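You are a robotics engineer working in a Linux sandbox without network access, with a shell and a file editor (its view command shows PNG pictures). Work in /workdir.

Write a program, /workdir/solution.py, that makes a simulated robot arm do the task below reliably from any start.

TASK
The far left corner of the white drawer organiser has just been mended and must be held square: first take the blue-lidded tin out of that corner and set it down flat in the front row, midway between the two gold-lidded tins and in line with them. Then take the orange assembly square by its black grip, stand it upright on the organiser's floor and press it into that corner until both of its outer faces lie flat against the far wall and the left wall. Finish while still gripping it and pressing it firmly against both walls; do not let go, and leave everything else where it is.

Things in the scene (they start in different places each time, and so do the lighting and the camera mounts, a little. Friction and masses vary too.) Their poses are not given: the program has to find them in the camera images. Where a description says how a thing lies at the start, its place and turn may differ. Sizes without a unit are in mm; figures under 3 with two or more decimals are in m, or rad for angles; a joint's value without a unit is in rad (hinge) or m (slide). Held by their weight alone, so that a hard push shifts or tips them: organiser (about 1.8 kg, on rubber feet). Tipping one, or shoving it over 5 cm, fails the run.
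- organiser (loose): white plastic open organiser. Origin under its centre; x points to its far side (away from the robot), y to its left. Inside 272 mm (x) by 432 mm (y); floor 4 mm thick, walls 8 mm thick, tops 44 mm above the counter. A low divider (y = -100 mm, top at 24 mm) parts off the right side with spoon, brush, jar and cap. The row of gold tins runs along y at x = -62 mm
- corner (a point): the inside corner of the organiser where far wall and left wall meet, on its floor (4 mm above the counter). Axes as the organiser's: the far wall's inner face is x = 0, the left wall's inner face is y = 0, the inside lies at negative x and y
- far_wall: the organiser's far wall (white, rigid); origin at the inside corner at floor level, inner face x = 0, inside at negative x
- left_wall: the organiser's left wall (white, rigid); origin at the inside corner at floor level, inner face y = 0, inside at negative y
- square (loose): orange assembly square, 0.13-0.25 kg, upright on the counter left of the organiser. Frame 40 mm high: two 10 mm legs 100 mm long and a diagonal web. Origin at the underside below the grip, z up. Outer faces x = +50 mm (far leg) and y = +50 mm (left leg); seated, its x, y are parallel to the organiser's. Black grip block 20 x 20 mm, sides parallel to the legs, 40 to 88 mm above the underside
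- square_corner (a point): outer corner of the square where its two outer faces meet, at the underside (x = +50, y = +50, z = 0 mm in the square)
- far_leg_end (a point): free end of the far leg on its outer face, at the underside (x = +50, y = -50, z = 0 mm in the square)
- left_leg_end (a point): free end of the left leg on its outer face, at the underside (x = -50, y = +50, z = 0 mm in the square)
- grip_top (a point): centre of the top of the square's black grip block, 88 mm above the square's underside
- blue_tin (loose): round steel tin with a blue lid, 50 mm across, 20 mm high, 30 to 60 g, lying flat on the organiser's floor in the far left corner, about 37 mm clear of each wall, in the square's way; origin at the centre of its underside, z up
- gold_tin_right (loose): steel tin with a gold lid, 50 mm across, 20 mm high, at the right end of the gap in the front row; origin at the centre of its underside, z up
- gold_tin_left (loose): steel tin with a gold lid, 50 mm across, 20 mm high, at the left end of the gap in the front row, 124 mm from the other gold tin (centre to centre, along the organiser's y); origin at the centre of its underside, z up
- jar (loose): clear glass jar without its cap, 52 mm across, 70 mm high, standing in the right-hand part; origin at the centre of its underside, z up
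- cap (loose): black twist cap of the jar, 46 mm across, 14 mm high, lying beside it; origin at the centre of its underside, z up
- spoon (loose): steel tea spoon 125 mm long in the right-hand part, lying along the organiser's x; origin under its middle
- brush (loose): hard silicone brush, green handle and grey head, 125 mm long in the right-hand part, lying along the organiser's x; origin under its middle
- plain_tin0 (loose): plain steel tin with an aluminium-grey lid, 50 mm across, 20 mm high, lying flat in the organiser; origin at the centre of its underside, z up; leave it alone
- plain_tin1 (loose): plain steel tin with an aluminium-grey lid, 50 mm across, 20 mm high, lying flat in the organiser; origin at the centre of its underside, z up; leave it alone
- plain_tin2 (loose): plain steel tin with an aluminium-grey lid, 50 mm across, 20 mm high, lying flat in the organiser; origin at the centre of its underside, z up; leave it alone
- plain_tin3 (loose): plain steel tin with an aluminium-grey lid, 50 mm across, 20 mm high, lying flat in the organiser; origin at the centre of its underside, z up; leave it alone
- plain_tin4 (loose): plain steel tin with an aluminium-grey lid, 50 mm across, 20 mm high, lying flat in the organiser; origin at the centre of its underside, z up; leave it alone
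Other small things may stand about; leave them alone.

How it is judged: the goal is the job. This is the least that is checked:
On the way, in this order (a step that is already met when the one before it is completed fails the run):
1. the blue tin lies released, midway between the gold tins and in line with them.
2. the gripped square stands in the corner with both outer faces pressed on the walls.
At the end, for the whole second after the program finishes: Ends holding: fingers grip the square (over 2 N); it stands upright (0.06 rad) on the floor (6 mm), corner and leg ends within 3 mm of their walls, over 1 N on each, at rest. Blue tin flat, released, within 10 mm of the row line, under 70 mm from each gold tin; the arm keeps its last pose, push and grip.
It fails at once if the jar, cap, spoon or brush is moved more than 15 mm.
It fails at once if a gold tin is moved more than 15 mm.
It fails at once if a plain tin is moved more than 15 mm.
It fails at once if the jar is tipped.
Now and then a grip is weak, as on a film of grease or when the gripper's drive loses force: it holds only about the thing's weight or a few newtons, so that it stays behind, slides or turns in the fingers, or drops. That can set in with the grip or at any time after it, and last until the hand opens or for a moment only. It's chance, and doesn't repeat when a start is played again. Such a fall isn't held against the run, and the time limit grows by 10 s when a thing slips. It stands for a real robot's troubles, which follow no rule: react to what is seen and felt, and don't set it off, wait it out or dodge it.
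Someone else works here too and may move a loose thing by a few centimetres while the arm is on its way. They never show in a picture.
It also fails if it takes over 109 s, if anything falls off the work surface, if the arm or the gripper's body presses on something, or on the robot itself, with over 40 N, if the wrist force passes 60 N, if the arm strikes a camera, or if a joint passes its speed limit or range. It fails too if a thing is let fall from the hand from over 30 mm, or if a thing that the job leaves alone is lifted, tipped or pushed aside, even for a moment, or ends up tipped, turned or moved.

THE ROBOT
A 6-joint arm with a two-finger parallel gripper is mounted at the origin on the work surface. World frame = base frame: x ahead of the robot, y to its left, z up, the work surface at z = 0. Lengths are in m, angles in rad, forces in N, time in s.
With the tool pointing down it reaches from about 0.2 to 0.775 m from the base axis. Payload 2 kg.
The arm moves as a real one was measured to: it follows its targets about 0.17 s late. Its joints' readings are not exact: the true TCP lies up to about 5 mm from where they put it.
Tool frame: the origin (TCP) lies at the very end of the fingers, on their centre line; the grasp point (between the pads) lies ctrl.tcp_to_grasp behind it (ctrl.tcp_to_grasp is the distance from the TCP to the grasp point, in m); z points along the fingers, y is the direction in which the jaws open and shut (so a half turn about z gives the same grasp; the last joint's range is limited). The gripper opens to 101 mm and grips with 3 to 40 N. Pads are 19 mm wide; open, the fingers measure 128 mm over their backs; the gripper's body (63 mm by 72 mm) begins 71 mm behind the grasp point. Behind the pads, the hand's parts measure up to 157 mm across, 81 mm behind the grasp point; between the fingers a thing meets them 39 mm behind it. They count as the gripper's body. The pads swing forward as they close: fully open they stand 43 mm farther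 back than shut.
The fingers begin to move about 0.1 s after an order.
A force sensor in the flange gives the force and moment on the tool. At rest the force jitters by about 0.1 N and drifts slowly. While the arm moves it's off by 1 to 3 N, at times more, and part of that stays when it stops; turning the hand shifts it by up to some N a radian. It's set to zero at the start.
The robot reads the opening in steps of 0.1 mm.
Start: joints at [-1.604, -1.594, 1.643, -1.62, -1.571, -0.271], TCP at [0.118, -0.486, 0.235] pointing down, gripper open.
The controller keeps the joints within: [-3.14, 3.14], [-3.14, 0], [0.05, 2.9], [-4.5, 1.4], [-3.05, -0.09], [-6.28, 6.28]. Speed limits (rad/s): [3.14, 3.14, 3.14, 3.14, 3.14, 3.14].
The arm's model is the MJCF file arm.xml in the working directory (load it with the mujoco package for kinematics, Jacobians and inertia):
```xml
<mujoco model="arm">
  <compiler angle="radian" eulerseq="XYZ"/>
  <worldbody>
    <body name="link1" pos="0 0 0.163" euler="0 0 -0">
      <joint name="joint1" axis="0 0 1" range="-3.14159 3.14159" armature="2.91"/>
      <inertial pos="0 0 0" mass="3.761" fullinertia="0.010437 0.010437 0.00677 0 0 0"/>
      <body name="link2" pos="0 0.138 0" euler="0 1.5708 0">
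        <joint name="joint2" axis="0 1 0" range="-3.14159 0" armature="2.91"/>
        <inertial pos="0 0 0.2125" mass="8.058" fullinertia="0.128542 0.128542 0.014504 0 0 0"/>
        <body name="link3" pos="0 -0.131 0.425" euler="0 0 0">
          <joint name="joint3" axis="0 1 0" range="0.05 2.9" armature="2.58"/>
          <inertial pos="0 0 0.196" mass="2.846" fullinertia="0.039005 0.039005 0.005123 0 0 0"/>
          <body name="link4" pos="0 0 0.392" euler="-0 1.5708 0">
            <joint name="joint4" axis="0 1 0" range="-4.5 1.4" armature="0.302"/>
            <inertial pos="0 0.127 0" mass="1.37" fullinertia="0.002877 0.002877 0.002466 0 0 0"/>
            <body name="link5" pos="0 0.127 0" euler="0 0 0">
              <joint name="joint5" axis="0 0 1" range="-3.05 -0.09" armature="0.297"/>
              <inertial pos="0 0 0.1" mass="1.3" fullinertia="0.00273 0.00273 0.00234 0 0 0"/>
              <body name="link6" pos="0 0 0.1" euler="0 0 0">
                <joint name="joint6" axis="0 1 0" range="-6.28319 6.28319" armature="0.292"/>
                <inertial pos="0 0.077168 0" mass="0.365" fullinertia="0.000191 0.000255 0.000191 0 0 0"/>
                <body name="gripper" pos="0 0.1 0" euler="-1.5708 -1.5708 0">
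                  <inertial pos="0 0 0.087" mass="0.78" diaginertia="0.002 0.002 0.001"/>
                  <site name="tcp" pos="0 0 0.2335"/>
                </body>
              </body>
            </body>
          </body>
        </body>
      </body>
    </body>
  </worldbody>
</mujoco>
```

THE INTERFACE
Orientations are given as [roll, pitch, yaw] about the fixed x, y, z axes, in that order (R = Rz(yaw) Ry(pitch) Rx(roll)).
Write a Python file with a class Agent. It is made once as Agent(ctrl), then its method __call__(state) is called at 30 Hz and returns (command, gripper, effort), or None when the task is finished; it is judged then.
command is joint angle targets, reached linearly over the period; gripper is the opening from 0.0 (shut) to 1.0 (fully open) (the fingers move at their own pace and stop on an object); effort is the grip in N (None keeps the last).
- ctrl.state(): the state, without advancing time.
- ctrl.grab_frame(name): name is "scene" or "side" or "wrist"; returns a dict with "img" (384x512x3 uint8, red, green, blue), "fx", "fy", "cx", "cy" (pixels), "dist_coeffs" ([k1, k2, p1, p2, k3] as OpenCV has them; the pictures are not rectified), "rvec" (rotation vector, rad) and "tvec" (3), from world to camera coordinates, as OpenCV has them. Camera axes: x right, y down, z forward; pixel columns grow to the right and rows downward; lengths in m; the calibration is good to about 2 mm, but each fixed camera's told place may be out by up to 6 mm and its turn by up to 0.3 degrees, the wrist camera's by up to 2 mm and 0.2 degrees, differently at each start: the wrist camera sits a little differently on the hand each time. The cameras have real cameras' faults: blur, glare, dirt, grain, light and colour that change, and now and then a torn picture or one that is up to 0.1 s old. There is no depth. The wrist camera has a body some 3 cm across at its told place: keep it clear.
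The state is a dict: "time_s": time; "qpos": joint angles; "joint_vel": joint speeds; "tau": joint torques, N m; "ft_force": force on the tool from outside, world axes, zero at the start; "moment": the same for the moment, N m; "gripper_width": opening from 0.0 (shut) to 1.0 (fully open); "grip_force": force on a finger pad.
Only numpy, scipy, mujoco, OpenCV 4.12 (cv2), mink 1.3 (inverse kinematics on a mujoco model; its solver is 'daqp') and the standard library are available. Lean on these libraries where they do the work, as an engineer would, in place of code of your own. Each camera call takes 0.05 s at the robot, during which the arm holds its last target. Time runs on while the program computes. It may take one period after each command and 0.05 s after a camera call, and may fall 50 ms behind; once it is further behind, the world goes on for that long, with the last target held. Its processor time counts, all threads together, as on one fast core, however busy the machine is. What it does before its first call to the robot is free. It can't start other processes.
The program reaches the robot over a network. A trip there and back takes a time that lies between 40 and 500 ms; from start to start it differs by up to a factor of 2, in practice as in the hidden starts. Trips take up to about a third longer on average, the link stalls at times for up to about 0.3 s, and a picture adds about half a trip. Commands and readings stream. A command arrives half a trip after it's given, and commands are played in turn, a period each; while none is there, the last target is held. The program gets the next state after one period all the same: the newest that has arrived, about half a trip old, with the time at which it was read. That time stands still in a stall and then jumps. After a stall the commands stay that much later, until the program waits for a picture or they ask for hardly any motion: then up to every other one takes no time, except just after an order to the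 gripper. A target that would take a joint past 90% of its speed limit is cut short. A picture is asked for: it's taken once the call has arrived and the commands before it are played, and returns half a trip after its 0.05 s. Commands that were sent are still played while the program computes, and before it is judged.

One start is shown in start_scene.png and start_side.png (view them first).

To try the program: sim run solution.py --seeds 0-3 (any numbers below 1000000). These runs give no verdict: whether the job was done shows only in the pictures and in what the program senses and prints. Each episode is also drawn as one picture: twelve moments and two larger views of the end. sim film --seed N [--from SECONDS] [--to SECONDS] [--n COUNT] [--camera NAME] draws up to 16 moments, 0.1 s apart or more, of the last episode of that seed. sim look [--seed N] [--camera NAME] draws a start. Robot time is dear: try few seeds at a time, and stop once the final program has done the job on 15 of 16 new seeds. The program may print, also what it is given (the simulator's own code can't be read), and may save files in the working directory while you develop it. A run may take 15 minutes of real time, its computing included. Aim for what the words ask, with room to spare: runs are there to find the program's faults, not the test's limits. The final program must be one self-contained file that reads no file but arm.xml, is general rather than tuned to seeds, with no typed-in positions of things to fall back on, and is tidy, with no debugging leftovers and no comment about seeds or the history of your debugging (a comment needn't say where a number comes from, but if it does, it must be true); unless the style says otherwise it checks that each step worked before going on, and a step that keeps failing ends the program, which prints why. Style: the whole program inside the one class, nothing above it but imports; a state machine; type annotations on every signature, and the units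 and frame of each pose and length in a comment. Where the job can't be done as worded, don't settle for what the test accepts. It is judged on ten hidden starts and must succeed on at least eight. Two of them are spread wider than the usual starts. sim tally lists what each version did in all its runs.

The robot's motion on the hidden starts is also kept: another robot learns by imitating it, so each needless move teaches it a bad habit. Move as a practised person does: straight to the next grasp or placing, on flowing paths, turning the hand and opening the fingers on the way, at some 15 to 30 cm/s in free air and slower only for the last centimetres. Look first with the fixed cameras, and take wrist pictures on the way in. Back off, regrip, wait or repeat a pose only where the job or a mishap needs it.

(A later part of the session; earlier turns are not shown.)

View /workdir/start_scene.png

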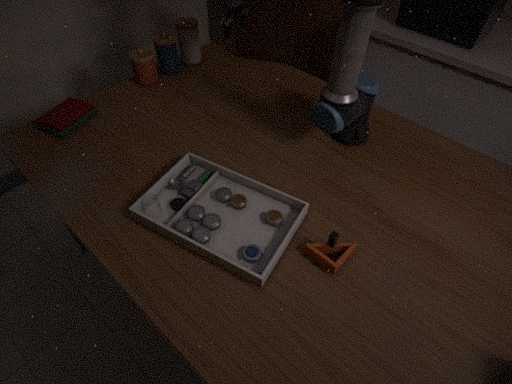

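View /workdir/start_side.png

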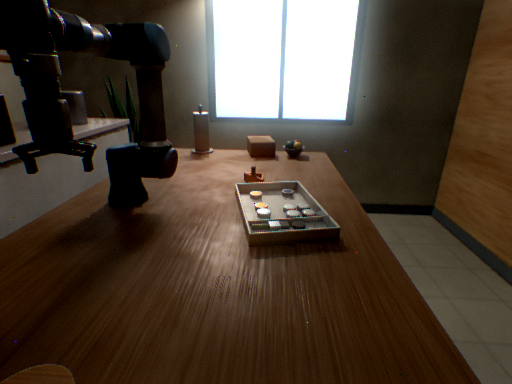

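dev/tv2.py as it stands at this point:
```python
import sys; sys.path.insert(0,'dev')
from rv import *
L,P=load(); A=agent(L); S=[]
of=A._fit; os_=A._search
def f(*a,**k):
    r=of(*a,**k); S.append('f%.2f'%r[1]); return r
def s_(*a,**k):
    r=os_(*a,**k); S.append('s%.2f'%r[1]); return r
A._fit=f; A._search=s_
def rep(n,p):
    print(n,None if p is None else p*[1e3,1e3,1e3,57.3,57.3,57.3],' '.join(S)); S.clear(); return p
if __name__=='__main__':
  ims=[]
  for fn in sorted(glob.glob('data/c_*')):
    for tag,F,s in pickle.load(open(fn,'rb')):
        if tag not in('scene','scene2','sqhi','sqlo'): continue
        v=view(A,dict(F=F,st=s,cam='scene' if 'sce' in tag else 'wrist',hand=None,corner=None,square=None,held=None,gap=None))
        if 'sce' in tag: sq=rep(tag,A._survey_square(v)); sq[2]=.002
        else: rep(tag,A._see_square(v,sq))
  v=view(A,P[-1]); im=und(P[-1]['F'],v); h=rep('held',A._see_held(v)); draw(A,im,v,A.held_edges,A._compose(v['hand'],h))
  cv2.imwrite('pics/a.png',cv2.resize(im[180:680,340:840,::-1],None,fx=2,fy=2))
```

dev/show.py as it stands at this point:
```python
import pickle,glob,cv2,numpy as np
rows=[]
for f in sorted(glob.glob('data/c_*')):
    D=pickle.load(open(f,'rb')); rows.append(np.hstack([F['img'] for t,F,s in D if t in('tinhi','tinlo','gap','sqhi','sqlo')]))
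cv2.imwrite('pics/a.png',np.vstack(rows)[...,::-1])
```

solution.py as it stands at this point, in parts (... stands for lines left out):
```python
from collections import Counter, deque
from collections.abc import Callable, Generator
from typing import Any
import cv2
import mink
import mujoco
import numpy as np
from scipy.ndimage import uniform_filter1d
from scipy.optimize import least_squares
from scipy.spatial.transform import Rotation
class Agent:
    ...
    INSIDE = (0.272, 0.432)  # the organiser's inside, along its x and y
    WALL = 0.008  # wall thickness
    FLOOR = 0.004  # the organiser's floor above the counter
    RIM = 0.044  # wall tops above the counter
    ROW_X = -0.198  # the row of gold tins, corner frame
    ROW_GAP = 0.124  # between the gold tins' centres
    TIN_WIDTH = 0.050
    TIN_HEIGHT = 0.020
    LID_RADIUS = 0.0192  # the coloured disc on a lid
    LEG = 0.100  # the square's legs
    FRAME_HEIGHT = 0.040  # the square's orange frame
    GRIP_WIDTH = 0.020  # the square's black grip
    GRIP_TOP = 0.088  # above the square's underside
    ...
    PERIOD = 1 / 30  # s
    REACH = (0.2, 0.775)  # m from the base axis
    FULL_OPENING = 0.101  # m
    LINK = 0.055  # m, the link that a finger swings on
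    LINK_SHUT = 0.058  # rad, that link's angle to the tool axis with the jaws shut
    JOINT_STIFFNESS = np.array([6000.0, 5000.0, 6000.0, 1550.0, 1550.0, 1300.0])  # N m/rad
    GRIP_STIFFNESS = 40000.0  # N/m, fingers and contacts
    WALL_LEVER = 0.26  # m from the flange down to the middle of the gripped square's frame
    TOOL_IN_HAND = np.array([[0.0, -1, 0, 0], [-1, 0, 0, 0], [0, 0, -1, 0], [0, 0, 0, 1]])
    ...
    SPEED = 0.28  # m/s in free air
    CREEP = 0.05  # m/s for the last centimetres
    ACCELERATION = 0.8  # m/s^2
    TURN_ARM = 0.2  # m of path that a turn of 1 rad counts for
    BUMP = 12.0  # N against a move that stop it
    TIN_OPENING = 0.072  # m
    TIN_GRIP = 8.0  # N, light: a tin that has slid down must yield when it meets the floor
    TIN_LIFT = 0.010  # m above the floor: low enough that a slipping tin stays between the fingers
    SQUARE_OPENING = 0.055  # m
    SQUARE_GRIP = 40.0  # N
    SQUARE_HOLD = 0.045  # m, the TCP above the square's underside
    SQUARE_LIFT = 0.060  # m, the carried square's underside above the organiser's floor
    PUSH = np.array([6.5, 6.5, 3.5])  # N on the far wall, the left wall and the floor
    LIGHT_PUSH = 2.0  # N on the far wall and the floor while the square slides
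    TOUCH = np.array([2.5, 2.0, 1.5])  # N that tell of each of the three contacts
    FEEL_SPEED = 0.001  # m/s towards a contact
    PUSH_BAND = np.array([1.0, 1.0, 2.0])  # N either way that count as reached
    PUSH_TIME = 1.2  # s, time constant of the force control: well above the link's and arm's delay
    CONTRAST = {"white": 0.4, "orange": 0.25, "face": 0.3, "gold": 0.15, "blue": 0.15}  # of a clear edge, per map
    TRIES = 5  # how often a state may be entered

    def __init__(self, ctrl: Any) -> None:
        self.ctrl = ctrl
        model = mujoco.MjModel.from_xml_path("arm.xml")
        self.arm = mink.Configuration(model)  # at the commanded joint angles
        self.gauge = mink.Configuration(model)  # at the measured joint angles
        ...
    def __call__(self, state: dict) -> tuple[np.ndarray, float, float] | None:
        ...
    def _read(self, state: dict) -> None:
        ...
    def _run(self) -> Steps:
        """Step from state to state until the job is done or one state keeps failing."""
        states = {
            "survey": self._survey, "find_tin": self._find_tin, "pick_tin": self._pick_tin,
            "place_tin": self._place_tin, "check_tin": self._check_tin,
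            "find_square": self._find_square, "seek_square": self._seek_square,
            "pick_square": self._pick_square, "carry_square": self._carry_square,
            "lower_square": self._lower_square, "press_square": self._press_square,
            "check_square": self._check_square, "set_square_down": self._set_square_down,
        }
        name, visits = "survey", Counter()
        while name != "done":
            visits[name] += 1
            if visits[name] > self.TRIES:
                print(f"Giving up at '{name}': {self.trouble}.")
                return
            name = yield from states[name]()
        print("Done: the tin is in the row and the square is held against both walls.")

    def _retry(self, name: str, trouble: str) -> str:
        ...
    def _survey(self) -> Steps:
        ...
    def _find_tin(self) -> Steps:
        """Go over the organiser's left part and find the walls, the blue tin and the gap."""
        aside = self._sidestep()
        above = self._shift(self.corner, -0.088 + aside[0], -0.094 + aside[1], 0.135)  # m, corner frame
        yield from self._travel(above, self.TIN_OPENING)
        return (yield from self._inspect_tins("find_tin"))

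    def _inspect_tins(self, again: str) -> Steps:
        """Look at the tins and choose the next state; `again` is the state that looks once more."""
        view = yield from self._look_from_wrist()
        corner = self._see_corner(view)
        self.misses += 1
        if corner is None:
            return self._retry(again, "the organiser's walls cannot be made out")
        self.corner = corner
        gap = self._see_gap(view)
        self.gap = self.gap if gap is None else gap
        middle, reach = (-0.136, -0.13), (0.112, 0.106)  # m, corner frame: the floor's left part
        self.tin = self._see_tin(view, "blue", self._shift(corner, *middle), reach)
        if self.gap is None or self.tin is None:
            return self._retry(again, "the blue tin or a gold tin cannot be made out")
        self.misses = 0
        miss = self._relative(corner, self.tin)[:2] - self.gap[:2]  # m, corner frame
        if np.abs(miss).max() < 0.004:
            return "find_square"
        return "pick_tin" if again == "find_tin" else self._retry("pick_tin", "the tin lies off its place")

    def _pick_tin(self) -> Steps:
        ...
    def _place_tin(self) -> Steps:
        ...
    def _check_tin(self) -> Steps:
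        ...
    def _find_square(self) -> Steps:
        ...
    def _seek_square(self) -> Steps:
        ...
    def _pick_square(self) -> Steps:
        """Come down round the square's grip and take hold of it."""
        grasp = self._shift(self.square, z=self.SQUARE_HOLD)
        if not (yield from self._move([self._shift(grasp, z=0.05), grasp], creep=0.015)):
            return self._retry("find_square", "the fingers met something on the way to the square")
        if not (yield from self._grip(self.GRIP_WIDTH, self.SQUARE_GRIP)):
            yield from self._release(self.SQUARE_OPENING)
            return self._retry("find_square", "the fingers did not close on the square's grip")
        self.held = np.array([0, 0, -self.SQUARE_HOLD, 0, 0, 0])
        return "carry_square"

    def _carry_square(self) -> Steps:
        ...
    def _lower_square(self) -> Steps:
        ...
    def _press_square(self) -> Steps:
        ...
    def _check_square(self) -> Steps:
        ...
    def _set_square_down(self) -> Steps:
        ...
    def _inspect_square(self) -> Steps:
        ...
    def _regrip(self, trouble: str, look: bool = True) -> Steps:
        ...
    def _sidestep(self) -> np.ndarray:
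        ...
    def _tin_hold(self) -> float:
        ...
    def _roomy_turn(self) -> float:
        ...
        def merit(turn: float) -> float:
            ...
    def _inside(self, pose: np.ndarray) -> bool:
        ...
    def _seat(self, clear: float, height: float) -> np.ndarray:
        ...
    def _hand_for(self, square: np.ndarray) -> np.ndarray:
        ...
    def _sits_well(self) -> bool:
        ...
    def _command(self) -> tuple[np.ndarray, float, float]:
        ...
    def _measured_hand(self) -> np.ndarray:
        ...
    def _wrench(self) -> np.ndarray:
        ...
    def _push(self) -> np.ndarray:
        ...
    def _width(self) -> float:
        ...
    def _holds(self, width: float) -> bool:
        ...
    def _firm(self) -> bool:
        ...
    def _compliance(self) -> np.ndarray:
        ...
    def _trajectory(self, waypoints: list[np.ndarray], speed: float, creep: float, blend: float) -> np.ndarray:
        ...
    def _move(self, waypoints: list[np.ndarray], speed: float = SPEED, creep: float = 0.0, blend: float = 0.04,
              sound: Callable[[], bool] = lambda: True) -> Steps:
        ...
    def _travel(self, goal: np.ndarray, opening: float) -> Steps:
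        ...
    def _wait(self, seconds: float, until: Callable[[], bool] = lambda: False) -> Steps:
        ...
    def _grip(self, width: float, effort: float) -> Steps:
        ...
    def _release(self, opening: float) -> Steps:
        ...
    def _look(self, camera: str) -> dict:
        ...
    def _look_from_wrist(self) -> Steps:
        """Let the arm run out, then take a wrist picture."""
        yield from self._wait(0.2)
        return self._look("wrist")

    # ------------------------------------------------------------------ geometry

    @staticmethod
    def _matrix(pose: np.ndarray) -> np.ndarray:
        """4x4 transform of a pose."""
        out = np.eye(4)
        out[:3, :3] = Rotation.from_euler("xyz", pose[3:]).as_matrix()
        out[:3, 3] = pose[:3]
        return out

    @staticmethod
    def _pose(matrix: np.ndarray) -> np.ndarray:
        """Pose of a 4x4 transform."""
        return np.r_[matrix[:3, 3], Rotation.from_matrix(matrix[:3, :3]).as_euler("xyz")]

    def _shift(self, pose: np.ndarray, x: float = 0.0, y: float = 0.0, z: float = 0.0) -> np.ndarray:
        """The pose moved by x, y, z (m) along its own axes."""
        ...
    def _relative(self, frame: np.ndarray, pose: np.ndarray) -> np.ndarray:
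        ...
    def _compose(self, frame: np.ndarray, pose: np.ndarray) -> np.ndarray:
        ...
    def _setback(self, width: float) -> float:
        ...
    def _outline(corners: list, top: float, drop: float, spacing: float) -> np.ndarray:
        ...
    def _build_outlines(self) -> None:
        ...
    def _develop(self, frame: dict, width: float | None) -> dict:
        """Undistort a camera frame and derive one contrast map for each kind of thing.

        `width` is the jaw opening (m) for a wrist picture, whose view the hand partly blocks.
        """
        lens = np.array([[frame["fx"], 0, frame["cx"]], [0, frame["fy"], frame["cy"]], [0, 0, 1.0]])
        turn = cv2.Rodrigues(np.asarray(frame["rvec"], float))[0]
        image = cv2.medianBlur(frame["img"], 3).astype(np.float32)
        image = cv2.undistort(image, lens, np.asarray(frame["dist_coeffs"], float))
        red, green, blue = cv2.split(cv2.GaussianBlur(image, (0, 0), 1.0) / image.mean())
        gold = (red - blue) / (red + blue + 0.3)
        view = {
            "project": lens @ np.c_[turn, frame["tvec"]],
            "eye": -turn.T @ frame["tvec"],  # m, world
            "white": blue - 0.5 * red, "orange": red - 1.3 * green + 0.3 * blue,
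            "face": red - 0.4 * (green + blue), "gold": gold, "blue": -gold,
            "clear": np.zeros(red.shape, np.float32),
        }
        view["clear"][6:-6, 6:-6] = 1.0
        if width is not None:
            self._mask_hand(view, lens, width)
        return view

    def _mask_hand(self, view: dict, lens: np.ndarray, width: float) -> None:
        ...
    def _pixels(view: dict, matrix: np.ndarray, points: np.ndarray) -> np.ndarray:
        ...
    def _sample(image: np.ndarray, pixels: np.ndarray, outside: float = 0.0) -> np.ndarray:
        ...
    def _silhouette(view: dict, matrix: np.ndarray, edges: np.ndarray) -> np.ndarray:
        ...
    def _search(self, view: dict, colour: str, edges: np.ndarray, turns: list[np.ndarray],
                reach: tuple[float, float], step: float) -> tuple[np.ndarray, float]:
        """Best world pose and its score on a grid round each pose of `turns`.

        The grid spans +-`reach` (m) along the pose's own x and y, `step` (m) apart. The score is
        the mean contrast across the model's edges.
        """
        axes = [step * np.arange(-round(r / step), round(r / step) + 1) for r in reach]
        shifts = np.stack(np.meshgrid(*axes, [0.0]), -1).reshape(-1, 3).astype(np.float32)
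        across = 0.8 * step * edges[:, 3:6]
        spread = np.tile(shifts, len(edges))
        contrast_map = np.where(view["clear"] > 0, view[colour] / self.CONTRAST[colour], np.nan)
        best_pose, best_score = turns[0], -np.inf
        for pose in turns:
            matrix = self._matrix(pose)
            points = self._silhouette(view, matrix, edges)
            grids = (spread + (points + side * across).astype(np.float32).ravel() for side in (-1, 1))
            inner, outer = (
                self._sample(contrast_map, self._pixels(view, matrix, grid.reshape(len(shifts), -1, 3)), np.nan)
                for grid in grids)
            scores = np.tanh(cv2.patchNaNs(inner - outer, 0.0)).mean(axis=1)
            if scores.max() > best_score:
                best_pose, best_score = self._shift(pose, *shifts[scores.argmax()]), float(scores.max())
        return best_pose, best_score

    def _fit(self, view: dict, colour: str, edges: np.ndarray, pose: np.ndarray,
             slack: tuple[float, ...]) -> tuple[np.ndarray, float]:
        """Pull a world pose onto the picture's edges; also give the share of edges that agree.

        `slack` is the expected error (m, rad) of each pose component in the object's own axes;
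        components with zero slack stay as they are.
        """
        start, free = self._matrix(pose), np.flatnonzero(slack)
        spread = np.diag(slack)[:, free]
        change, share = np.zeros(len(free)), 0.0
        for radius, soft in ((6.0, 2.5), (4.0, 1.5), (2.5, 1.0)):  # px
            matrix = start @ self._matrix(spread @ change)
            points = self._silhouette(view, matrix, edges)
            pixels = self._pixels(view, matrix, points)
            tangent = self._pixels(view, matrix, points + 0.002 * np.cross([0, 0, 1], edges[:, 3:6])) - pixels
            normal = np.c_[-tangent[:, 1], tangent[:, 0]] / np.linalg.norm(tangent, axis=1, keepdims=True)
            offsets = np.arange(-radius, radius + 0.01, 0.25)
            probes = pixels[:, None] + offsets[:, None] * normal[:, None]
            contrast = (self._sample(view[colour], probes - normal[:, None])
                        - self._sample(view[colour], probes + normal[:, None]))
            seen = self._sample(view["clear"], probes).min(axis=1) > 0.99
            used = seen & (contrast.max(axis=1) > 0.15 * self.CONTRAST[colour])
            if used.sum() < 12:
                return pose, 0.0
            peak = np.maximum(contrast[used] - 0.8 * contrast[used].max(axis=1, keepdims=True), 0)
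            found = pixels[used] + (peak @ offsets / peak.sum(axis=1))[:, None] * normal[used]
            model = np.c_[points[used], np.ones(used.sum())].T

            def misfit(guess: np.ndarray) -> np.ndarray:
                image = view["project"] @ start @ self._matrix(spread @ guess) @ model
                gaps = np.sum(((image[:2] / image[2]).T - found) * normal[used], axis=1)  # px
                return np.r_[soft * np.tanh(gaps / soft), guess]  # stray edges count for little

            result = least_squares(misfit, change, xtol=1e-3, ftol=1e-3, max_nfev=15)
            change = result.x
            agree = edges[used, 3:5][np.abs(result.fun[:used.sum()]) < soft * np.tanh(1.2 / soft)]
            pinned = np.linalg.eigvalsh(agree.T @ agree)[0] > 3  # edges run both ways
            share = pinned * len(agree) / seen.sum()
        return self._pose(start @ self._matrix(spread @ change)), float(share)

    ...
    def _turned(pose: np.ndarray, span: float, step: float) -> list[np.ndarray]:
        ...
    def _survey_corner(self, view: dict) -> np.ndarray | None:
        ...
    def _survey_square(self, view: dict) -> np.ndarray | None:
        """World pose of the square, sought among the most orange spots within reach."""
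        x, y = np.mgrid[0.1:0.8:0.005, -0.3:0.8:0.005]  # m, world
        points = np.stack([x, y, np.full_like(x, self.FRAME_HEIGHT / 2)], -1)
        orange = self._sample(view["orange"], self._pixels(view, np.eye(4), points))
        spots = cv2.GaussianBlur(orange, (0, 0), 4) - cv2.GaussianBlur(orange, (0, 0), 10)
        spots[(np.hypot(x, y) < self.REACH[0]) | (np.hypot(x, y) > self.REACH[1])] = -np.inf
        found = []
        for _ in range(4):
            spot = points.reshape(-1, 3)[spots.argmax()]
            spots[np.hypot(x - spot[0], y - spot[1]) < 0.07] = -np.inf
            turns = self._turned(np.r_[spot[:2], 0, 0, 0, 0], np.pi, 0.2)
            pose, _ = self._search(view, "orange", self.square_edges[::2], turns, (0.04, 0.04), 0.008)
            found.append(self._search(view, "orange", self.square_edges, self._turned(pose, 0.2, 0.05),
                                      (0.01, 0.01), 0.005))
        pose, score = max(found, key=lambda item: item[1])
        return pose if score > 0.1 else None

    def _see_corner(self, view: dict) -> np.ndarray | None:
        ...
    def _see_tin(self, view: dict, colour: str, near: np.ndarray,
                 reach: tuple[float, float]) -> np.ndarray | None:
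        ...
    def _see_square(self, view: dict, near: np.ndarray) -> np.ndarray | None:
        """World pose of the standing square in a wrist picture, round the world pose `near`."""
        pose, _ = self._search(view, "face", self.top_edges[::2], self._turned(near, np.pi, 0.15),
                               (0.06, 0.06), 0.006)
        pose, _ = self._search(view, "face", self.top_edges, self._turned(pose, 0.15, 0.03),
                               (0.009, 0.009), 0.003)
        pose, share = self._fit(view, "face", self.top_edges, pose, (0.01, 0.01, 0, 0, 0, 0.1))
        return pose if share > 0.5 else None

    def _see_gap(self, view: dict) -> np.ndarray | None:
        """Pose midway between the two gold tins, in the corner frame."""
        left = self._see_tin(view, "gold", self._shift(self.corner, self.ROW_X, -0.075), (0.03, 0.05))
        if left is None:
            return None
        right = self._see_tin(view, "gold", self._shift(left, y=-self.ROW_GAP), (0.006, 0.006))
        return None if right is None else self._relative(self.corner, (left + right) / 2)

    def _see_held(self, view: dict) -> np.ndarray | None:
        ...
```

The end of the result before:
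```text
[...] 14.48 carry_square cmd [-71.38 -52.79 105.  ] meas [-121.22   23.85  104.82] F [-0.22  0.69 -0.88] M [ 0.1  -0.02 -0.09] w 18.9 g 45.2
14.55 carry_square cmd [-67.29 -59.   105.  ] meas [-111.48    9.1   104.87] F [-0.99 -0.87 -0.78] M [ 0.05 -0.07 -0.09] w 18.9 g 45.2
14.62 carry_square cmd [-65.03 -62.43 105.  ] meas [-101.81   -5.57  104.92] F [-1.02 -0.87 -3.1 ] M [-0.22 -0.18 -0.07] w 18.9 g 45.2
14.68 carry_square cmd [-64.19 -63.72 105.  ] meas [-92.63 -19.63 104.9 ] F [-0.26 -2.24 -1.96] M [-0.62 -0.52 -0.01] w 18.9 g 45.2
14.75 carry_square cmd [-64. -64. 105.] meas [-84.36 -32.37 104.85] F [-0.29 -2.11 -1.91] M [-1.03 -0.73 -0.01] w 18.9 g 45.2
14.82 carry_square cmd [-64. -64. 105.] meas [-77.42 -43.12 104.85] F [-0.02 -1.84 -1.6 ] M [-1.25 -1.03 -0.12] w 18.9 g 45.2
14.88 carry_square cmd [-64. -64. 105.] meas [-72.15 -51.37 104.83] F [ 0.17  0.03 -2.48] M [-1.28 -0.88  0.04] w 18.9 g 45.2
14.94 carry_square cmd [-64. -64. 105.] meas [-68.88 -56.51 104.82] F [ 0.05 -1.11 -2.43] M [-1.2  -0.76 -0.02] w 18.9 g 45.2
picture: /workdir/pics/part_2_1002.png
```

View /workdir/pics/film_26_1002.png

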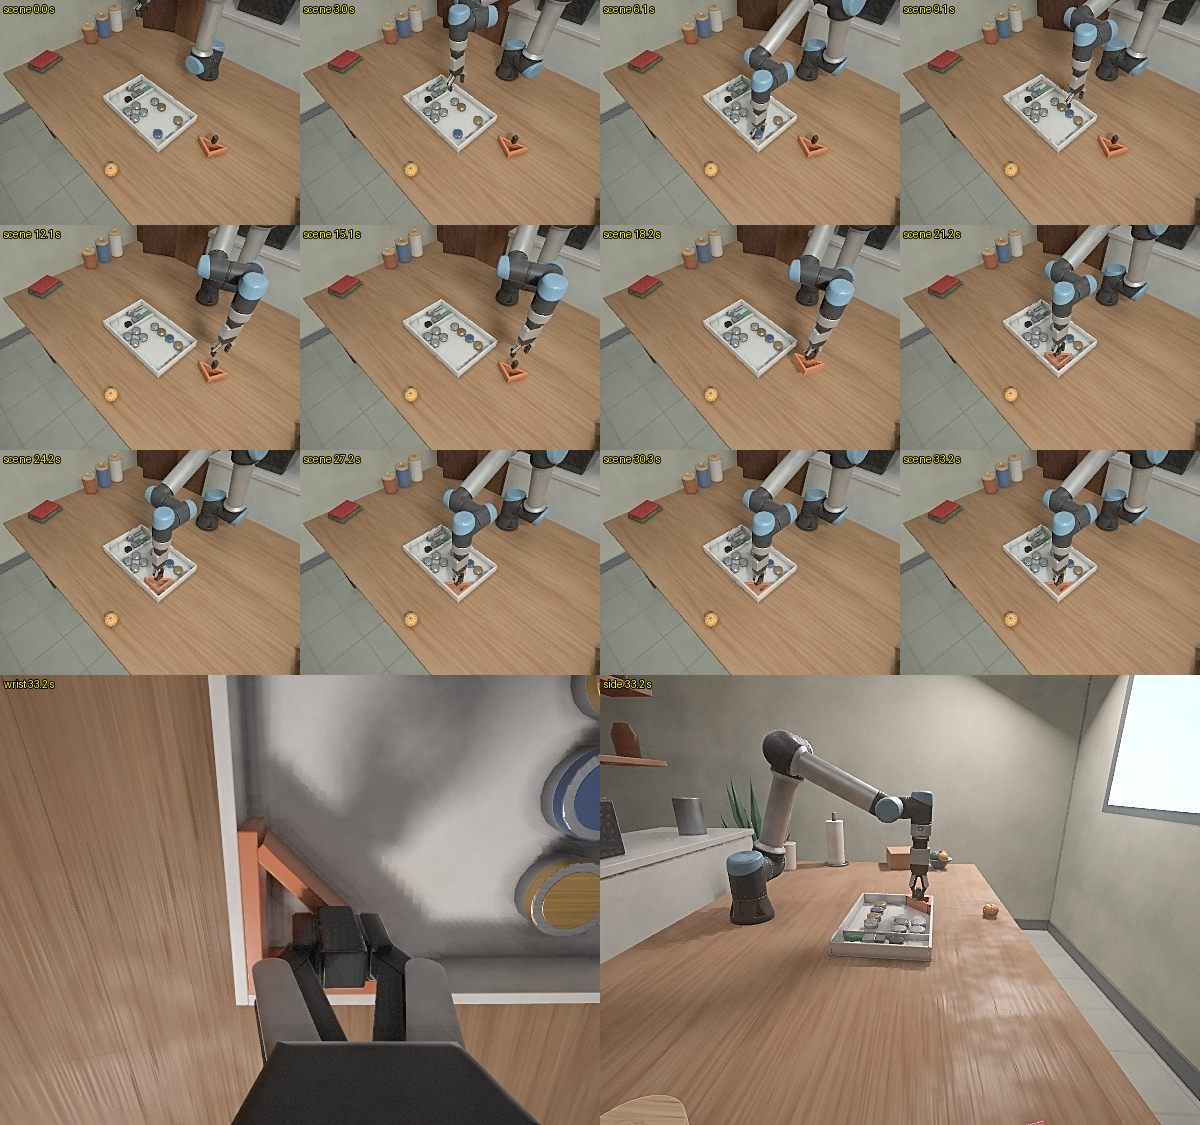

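```bash
cd /workdir; cp solution.py dev/sol_v1.py; python - <<'E'
s=open('solution.py').read()
def rep(a,b):
    global s
    assert a in s,a
    s=s.replace(a,b)
rep('''    CONTRAST = {"white": 0.4, "orange": 0.25, "face": 0.3, "gold": 0.15, "blue": 0.15}  # of a clear edge, per map
''','')
rep('''        gold = (red - blue) / (red + blue + 0.3)
''','''        gold = (red - blue) / (red + blue + 0.3) / 0.15
        face = (red - 0.4 * (green + blue)) / 0.3
''')
rep('''            "white": blue - 0.5 * red, "orange": red - 1.3 * green + 0.3 * blue,
            "face": red - 0.4 * (green + blue), "gold": gold, "blue": -gold,
''','''            "white": [(blue - 0.5 * red) / 0.4], "gold": [gold], "blue": [-gold],
            "orange": [(red - 1.3 * green + 0.3 * blue) / 0.25], "face": [face],
            "top": [face, green / 0.8],  # overexposed, the top face is still brighter than the sides
''')
rep('''derive one contrast map for each kind of thing.

''','''derive contrast maps for each kind of thing.

        In each map the thing stands about 1 above its surroundings; an edge may show in any of its maps.
''')
rep('''        contrast_map = np.where(view["clear"] > 0, view[colour] / self.CONTRAST[colour], np.nan)
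''','''        maps = [np.where(view["clear"] > 0, image, np.nan) for image in view[colour]]
''')
rep('''            inner, outer = (
                self._sample(contrast_map, self._pixels(view, matrix, grid.reshape(len(shifts), -1, 3)), np.nan)
                for grid in grids)
            scores = np.tanh(cv2.patchNaNs(inner - outer, 0.0)).mean(axis=1)
''','''            inner, outer = (self._pixels(view, matrix, grid.reshape(len(shifts), -1, 3)) for grid in grids)
            scores = np.tanh(self._contrast(maps, inner, outer)).mean(axis=1)
''')
rep('''            contrast = (self._sample(view[colour], probes - normal[:, None])
                        - self._sample(view[colour], probes + normal[:, None]))
''','''            contrast = self._contrast(view[colour], probes - normal[:, None], probes + normal[:, None])
''')
rep('> 0.15 * self.CONTRAST[colour])','> 0.15)')
rep('''    @staticmethod
    def _silhouette''','''    def _contrast(self, maps: list[np.ndarray], inner: np.ndarray, outer: np.ndarray) -> np.ndarray:
        """Largest step down from inner to outer positions (px) in any map; zero where one is hidden."""
        steps = [self._sample(image, inner, np.nan) - self._sample(image, outer, np.nan) for image in maps]
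        return cv2.patchNaNs(np.max(steps, axis=0), 0.0)

    @staticmethod
    def _silhouette''')
rep('self._sample(view["orange"], ','self._sample(view["orange"][0], ')
rep('"face", self.top_edges','"top", self.top_edges')
rep('''pose, (0.01, 0.01, 0, 0, 0, 0.1))
        return pose if share > 0.5''','''pose, (0.01, 0.01, 0, 0, 0, 0.1))
        return pose if share > 0.55''')
rep('-0.094 + aside[1], 0.135)','-0.102 + aside[1], 0.15)')
rep('''        """Pose midway between the two gold tins, in the corner frame."""''','''        """Pose midway between the gold tins, corner frame; the right one may be cut off in the picture."""''')
rep('''        right = self._see_tin(view, "gold", self._shift(left, y=-self.ROW_GAP), (0.006, 0.006))
        return None if right is None else self._relative(self.corner, (left + right) / 2)''','''        expected = self._shift(left, y=-self.ROW_GAP)
        right = self._see_tin(view, "gold", expected, (0.006, 0.006))
        return self._relative(self.corner, (left + (expected if right is None else right)) / 2)''')
open('solution.py','w').write(s)
E
cat > dev/reg.py <<'E'
import sys; sys.path.insert(0,'dev')
from tv2 import *
for f in sorted(glob.glob('data/r_*'))[1:]:
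    L,P=load(f); n=0
    for p in P:
        if p['name']=='find_square' and n<2:
            n+=1; out=[]; img=p['F']['img']; ref=None
            for g in (1,1.15,1.35):
                p['F']['img']=np.clip(img*g*1.,0,255).astype(np.uint8); v=view(A,p); S.clear(); q=A._see_square(v,p['square']); a=S[-1]
                v['top']=v['face']; q0=A._see_square(v,p['square'])
                if ref is None: ref=q0
                out+=['|',a,S[-1],None if q is None or ref is None else ((q-ref)[[0,1,5]]*[1e3,1e3,57.3]).round(1)]
            print(f[-12:-4],*out)
        elif p['name'] in('find_tin','carry_square') and p is [x for x in P if x['name']==p['name']][0]:
            v=view(A,p); c=A._see_corner(v); assert c is not None; A.corner=c
            assert (A._see_gap(v) if p['name']=='find_tin' else A._see_held(v)) is not None
    v=view(A,P[0]); assert A._survey_corner(v) is not None and A._survey_square(v) is not None
E
python dev/reg.py
```

```text
19371017 | f0.96 f0.96 [ 0. -0.  0.] | f0.96 f0.96 [ 0. -0. -0.] | f0.81 f0.69 [-0.9  0.7  0.2]
19640982 | f0.97 f0.91 [-0.   0.1 -0. ] | f0.75 f0.39 [ 0.5  0.1 -0.1] | f0.51 f0.52 None
19640982 | f0.99 f0.99 [0. 0. 0.] | f0.99 f0.99 [-0. -0.  0.] | f0.88 f0.87 [ 0.   0.1 -0. ]
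19641206 | f0.99 f0.99 [0. 0. 0.] | f0.97 f0.83 [ 0.  -0.  -0.1] | f0.74 f0.40 [ 0.5 -0.1  0.3]
19641206 | f0.99 f0.99 [0. 0. 0.] | f0.99 f0.99 [-0.  0. -0.] | f0.97 f0.97 [-0.1  0.1  0. ]
5743_659 | f0.99 f0.99 [0. 0. 0.] | f0.98 f0.87 [-0.   0.1 -0.1] | f0.75 f0.43 [ 0.6 -0.3 -0.1]
0654_602 | f0.79 f0.79 [ 0.1  0.1 -0.1] | f0.57 f0.39 [ 0.4  0.2 -0.2] | f0.54 f0.50 None
1137_658 | f0.97 f0.88 [-0.1  0.1 -0. ] | f0.79 f0.46 [ 0.5  0.2 -0.3] | f0.57 f0.45 [ 1.9 -9.1  0.4]
2695_681 | f0.95 f0.95 [0. 0. 0.] | f0.95 f0.95 [0. 0. 0.] | f0.65 f0.49 [-0.7  0.3  0.1]
3773_666 | f0.82 f0.76 [ 0.2 -0.  -0.2] | f0.70 f0.43 [ 0.4 -0.6 -0.3] | f0.55 f0.55 [-5.  -8.1  0.1]
4192_683 | f0.98 f0.98 [ 0.   0.1 -0.1] | f0.97 f0.92 [-0.   0.2 -0.1] | f0.93 f0.41 [ 0.6 -0.2 -0.1]
0236_689 | f0.98 f0.98 [ 0.   0.1 -0.1] | f0.98 f0.93 [-0.1  0.2 -0.1] | f0.88 f0.46 [ 0.7 -0.  -0.1]
0236_689 | f0.33 f0.42 None | f0.32 f0.42 None | f0.29 f0.54 None
2050_742 | f0.97 f0.88 [-0.1  0.1 -0. ] | f0.79 f0.45 [ 0.5  0.2 -0.3] | f0.60 f0.45 [ 1.9 -9.1  0.5]
2050_742 | f1.00 f1.00 [-0.  0. -0.] | f0.96 f0.90 [ 0.2  0.2 -0.3] | f0.80 f0.42 [ 0.7 -0.   0.2]
053_1049 | f0.95 f0.91 [-0.   0.1 -0. ] | f0.74 f0.53 [ 0.4 -0.   0.1] | f0.56 f0.55 [-0.3  0.5 -0.1]
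053_1049 | f0.96 f0.96 [ 0.  0. -0.] | f0.96 f0.96 [-0.  0. -0.] | f0.97 f0.88 [-0.4  0.3  0. ]
3116_409 | f0.94 f0.66 [-0.2  1.   0.5] | f0.74 f0.40 [-0.3  1.3  0.1] | f0.44 f0.44 None
```

```bash
cd /workdir; sed -i 's/        return pose if share > 0.55 else None\n\n    def _see_gap/X/' solution.py; python - <<'E'
s=open('solution.py').read()
a='''pose, (0.01, 0.01, 0, 0, 0, 0.1))
        return pose if share > 0.55 else None'''
assert a in s
s=s.replace(a,'''pose, (0.01, 0.01, 0, 0, 0, 0.1))
        return pose if share > (0.65 if self.misses < 2 else 0.55) else None''')
open('solution.py','w').write(s)
E
awk 'length>120' solution.py; md5sum solution.py; sim run solution.py --seeds 2000-2003
```

```text
11445cef0a5346fb3a5301706de9bd60  solution.py
seed 2000: ran (27.22 s, 0.19 s of it while the program computed)
  peaks (forces smoothed over 0.04 s; joint_speed as a share of its limit): {'wrist_N': 8.96, 'joint_speed': 0.25}; upsets: ['square was moved 18 mm at 10.7 s']
  printed:
    Done: the tin is in the row and the square is held against both walls.
seed 2001: ran (28.49 s, 0.13 s of it while the program computed)
  peaks (forces smoothed over 0.04 s; joint_speed as a share of its limit): {'wrist_N': 7.71, 'joint_speed': 0.22}
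  printed:
    Done: the tin is in the row and the square is held against both walls.
seed 2002: ran (27.64 s, 0.33 s of it while the program computed)
  peaks (forces smoothed over 0.04 s; joint_speed as a share of its limit): {'wrist_N': 8.09, 'joint_speed': 0.21}
  printed:
    Done: the tin is in the row and the square is held against both walls.
seed 2003: ran (25.14 s, 0.21 s of it while the program computed)
  peaks (forces smoothed over 0.04 s; joint_speed as a share of its limit): {'wrist_N': 7.78, 'joint_speed': 0.33}
  printed:
    Done: the tin is in the row and the square is held against both walls.
seed 2000 drawn, picture: /workdir/pics/film_32_2000.png
seed 2001 drawn, picture: /workdir/pics/film_32_2001.png
seed 2002 drawn, picture: /workdir/pics/film_32_2002.png
seed 2003 drawn, picture: /workdir/pics/film_32_2003.png
4 run
```

```bash
cd /workdir; sim run solution.py --seeds 2004-2009
```

```text
seed 2004: ran (23.71 s, 0.27 s of it while the program computed)
  peaks (forces smoothed over 0.04 s; joint_speed as a share of its limit): {'wrist_N': 8.84, 'joint_speed': 0.26}; upsets: ['square was moved 35 mm at 9.7 s']
  printed:
    Done: the tin is in the row and the square is held against both walls.
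seed 2005: ran (25.78 s, 0.34 s of it while the program computed)
  peaks (forces smoothed over 0.04 s; joint_speed as a share of its limit): {'wrist_N': 7.28, 'joint_speed': 0.26}; upsets: ['square was moved 27 mm at 10.3 s']
  printed:
    Done: the tin is in the row and the square is held against both walls.
seed 2006: ran (27.98 s, 0.36 s of it while the program computed)
  peaks (forces smoothed over 0.04 s; joint_speed as a share of its limit): {'wrist_N': 7.81, 'joint_speed': 0.25}; upsets: ['square was moved 24 mm at 10.9 s']
  printed:
    Done: the tin is in the row and the square is held against both walls.
seed 2007: ran (29.8 s, 0.35 s of it while the program computed)
  peaks (forces smoothed over 0.04 s; joint_speed as a share of its limit): {'wrist_N': 7.82, 'joint_speed': 0.22}; upsets: ['square was moved 34 mm at 10.5 s']
  printed:
    14.1 s: the square slipped out of the fingers; going to 'find_square'.
    Done: the tin is in the row and the square is held against both walls.
seed 2008: ran (26.08 s, 0.28 s of it while the program computed)
  peaks (forces smoothed over 0.04 s; joint_speed as a share of its limit): {'wrist_N': 10.07, 'joint_speed': 0.29}
  printed:
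    Done: the tin is in the row and the square is held against both walls.
seed 2009: ran (25.96 s, 0.23 s of it while the program computed)
  peaks (forces smoothed over 0.04 s; joint_speed as a share of its limit): {'wrist_N': 7.98, 'joint_speed': 0.25}; upsets: ['square was moved 31 mm at 10.5 s']
  printed:
    Done: the tin is in the row and the square is held against both walls.
seed 2004 drawn, picture: /workdir/pics/film_38_2004.png
seed 2005 drawn, picture: /workdir/pics/film_38_2005.png
seed 2006 drawn, picture: /workdir/pics/film_38_2006.png
seed 2007 drawn, picture: /workdir/pics/film_38_2007.png
seed 2008 drawn, picture: /workdir/pics/film_38_2008.png
seed 2009 drawn, picture: /workdir/pics/film_38_2009.png
6 run
```

```bash
cd /workdir; sim run solution.py --seeds 2010-2015; python - <<'E'
import cv2,glob,numpy as np
ims=[]
for s in range(2000,2016):
    im=cv2.imread(glob.glob('pics/film_*_%d.png'%s)[0])[675:1125,:600].copy(); cv2.putText(im,str(s),(10,60),0,1,(0,255,255),2); ims.append(im[0:400,100:600])
cv2.imwrite('pics/a.png',np.vstack([np.hstack(ims[i:i+4]) for i in range(0,16,4)]))
E
sim film --seed 2007 --from 12.8 --to 17 --n 12 --camera scene; sim tally; md5sum solution.py
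```

View /workdir/pics/a.png

```text
seed 2010: ran (26.43 s, 0.28 s of it while the program computed)
  peaks (forces smoothed over 0.04 s; joint_speed as a share of its limit): {'wrist_N': 8.64, 'joint_speed': 0.26}
  printed:
    Done: the tin is in the row and the square is held against both walls.
seed 2011: ran (24.99 s, 0.28 s of it while the program computed)
  peaks (forces smoothed over 0.04 s; joint_speed as a share of its limit): {'wrist_N': 9.41, 'joint_speed': 0.26}; upsets: ['square was moved 30 mm at 10.6 s']
  printed:
    Done: the tin is in the row and the square is held against both walls.
seed 2012: ran (23.63 s, 0.18 s of it while the program computed)
  peaks (forces smoothed over 0.04 s; joint_speed as a share of its limit): {'wrist_N': 9.32, 'joint_speed': 0.26}
  printed:
    Done: the tin is in the row and the square is held against both walls.
seed 2013: ran (26.92 s, 0.26 s of it while the program computed)
  peaks (forces smoothed over 0.04 s; joint_speed as a share of its limit): {'wrist_N': 8.43, 'joint_speed': 0.24}; upsets: ['square was moved 24 mm at 10.8 s']
  printed:
    Done: the tin is in the row and the square is held against both walls.
seed 2014: ran (25.31 s, 0.19 s of it while the program computed)
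  peaks (forces smoothed over 0.04 s; joint_speed as a share of its limit): {'wrist_N': 10.16, 'joint_speed': 0.26}; upsets: ['square was moved 28 mm at 4.8 s']
  printed:
    Done: the tin is in the row and the square is held against both walls.
seed 2015: ran (27.58 s, 0.21 s of it while the program computed)
  peaks (forces smoothed over 0.04 s; joint_speed as a share of its limit): {'wrist_N': 7.83, 'joint_speed': 0.22}; upsets: ['square was moved 31 mm at 11.0 s']
  printed:
    Done: the tin is in the row and the square is held against both walls.
seed 2010 drawn, picture: /workdir/pics/film_44_2010.png
seed 2011 drawn, picture: /workdir/pics/film_44_2011.png
seed 2012 drawn, picture: /workdir/pics/film_44_2012.png
seed 2013 drawn, picture: /workdir/pics/film_44_2013.png
seed 2014 drawn, picture: /workdir/pics/film_44_2014.png
seed 2015 drawn, picture: /workdir/pics/film_44_2015.png
6 run
picture: /workdir/pics/part_3_2007.png
versions 1-2: 7 runs
version 3, dev/run.py: 1 runs, on seeds 1; peak wrist force 6 N, highest fall 0 mm, largest shift of a thing to be left alone 0 mm
version 4, dev/run.py: 1 runs, on seeds 1; peak wrist force 14 N, highest fall 0 mm, largest shift of a thing to be left alone 0 mm
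version 5, dev/run.py: 4 runs, on seeds 2-5; peak wrist force 34 N, highest fall 1 mm, largest shift of a thing to be left alone 0 mm
version 6, dev/run.py: 1 runs, on seeds 2; peak wrist force 8 N, highest fall 0 mm, largest shift of a thing to be left alone 0 mm
version 7, dev/run.py: 1 runs, on seeds 6; peak wrist force 13 N, highest fall 0 mm, largest shift of a thing to be left alone 0 mm
version 8, dev/run.py: 4 runs, on seeds 7-10; peak wrist force 11 N, highest fall 0 mm, largest shift of a thing to be left alone 0 mm
version 9, dev/run.py: 1 runs, on seeds 7; peak wrist force 6 N, highest fall 9 mm, largest shift of a thing to be left alone 0 mm
version 10, dev/run.py: 1 runs, on seeds 10; peak wrist force 10 N, highest fall 50 mm, largest shift of a thing to be left alone 0 mm
version 11, dev/run.py: 1 runs, on seeds 11; peak wrist force 9 N, highest fall 0 mm, largest shift of a thing to be left alone 0 mm
version 12, solution.py: 4 runs, on seeds 1000-1003; peak wrist force 10 N, highest fall 0 mm, largest shift of a thing to be left alone 0 mm
version 13, dev/run.py: 2 runs, on seeds 1002-1003; peak wrist force 4 N, highest fall 0 mm, largest shift of a thing to be left alone 0 mm
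version 14, solution.py as it stands: 16 runs, on seeds 2000-2015; peak wrist force 10 N, highest fall 0 mm, largest shift of a thing to be left alone 0 mm
11445cef0a5346fb3a5301706de9bd60  solution.py
```

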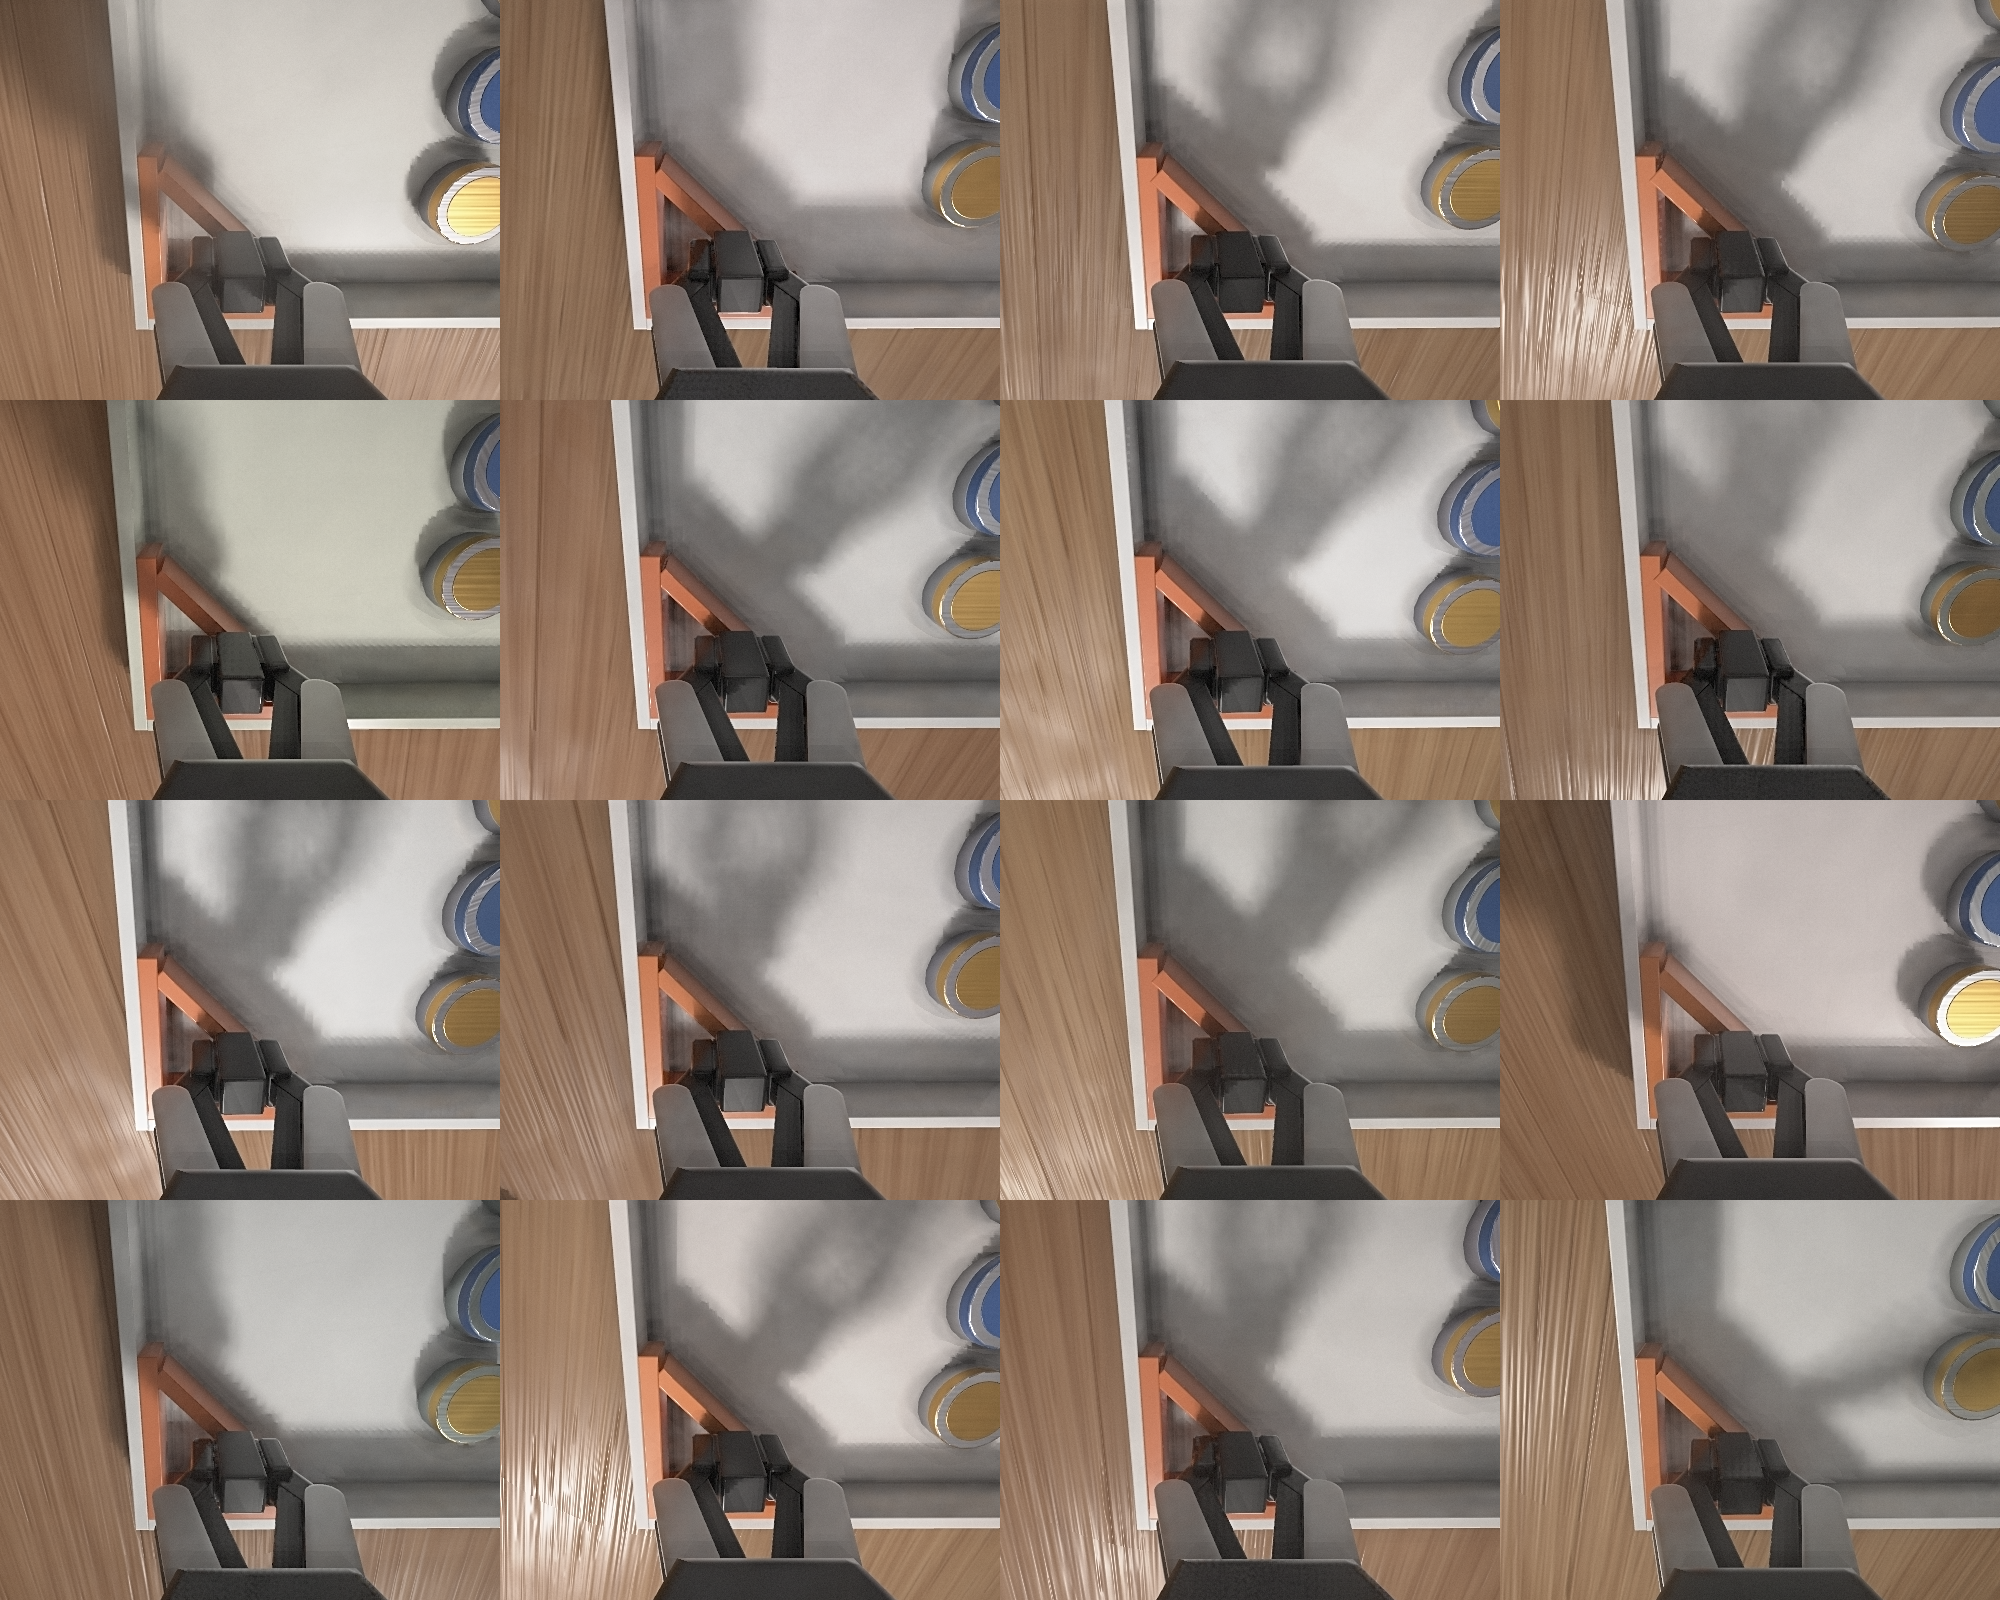

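View /workdir/pics/part_3_2007.png

```bash
cd /workdir; python - <<'E'
import ast
t=ast.parse(open('solution.py').read())
print({type(n).__name__ for n in t.body}, sum(isinstance(n,ast.ClassDef) for n in t.body))
print([f.name for f in ast.walk(t) if isinstance(f,ast.FunctionDef) and (f.returns is None or any(a.annotation is None and a.arg!='self' for a in f.args.args))])
E
grep -n -i -E 'seed|debug|pickle|open\(|print\(' solution.py
```

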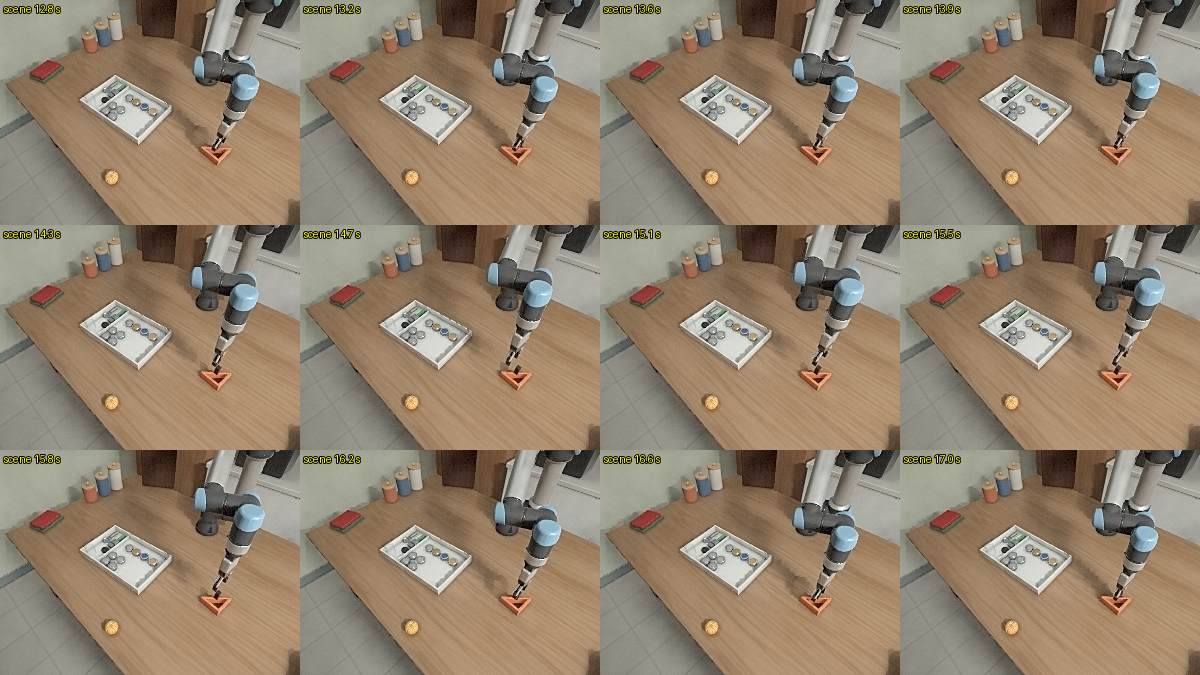

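```text
{'ImportFrom', 'Import', 'ClassDef'} 1
[]
126:                print(f"Giving up at '{name}': {self.trouble}.")
129:        print("Done: the tin is in the row and the square is held against both walls.")
134:        print(f"{self.state['time_s']:.1f} s: {trouble}; going to '{name}'.")
```

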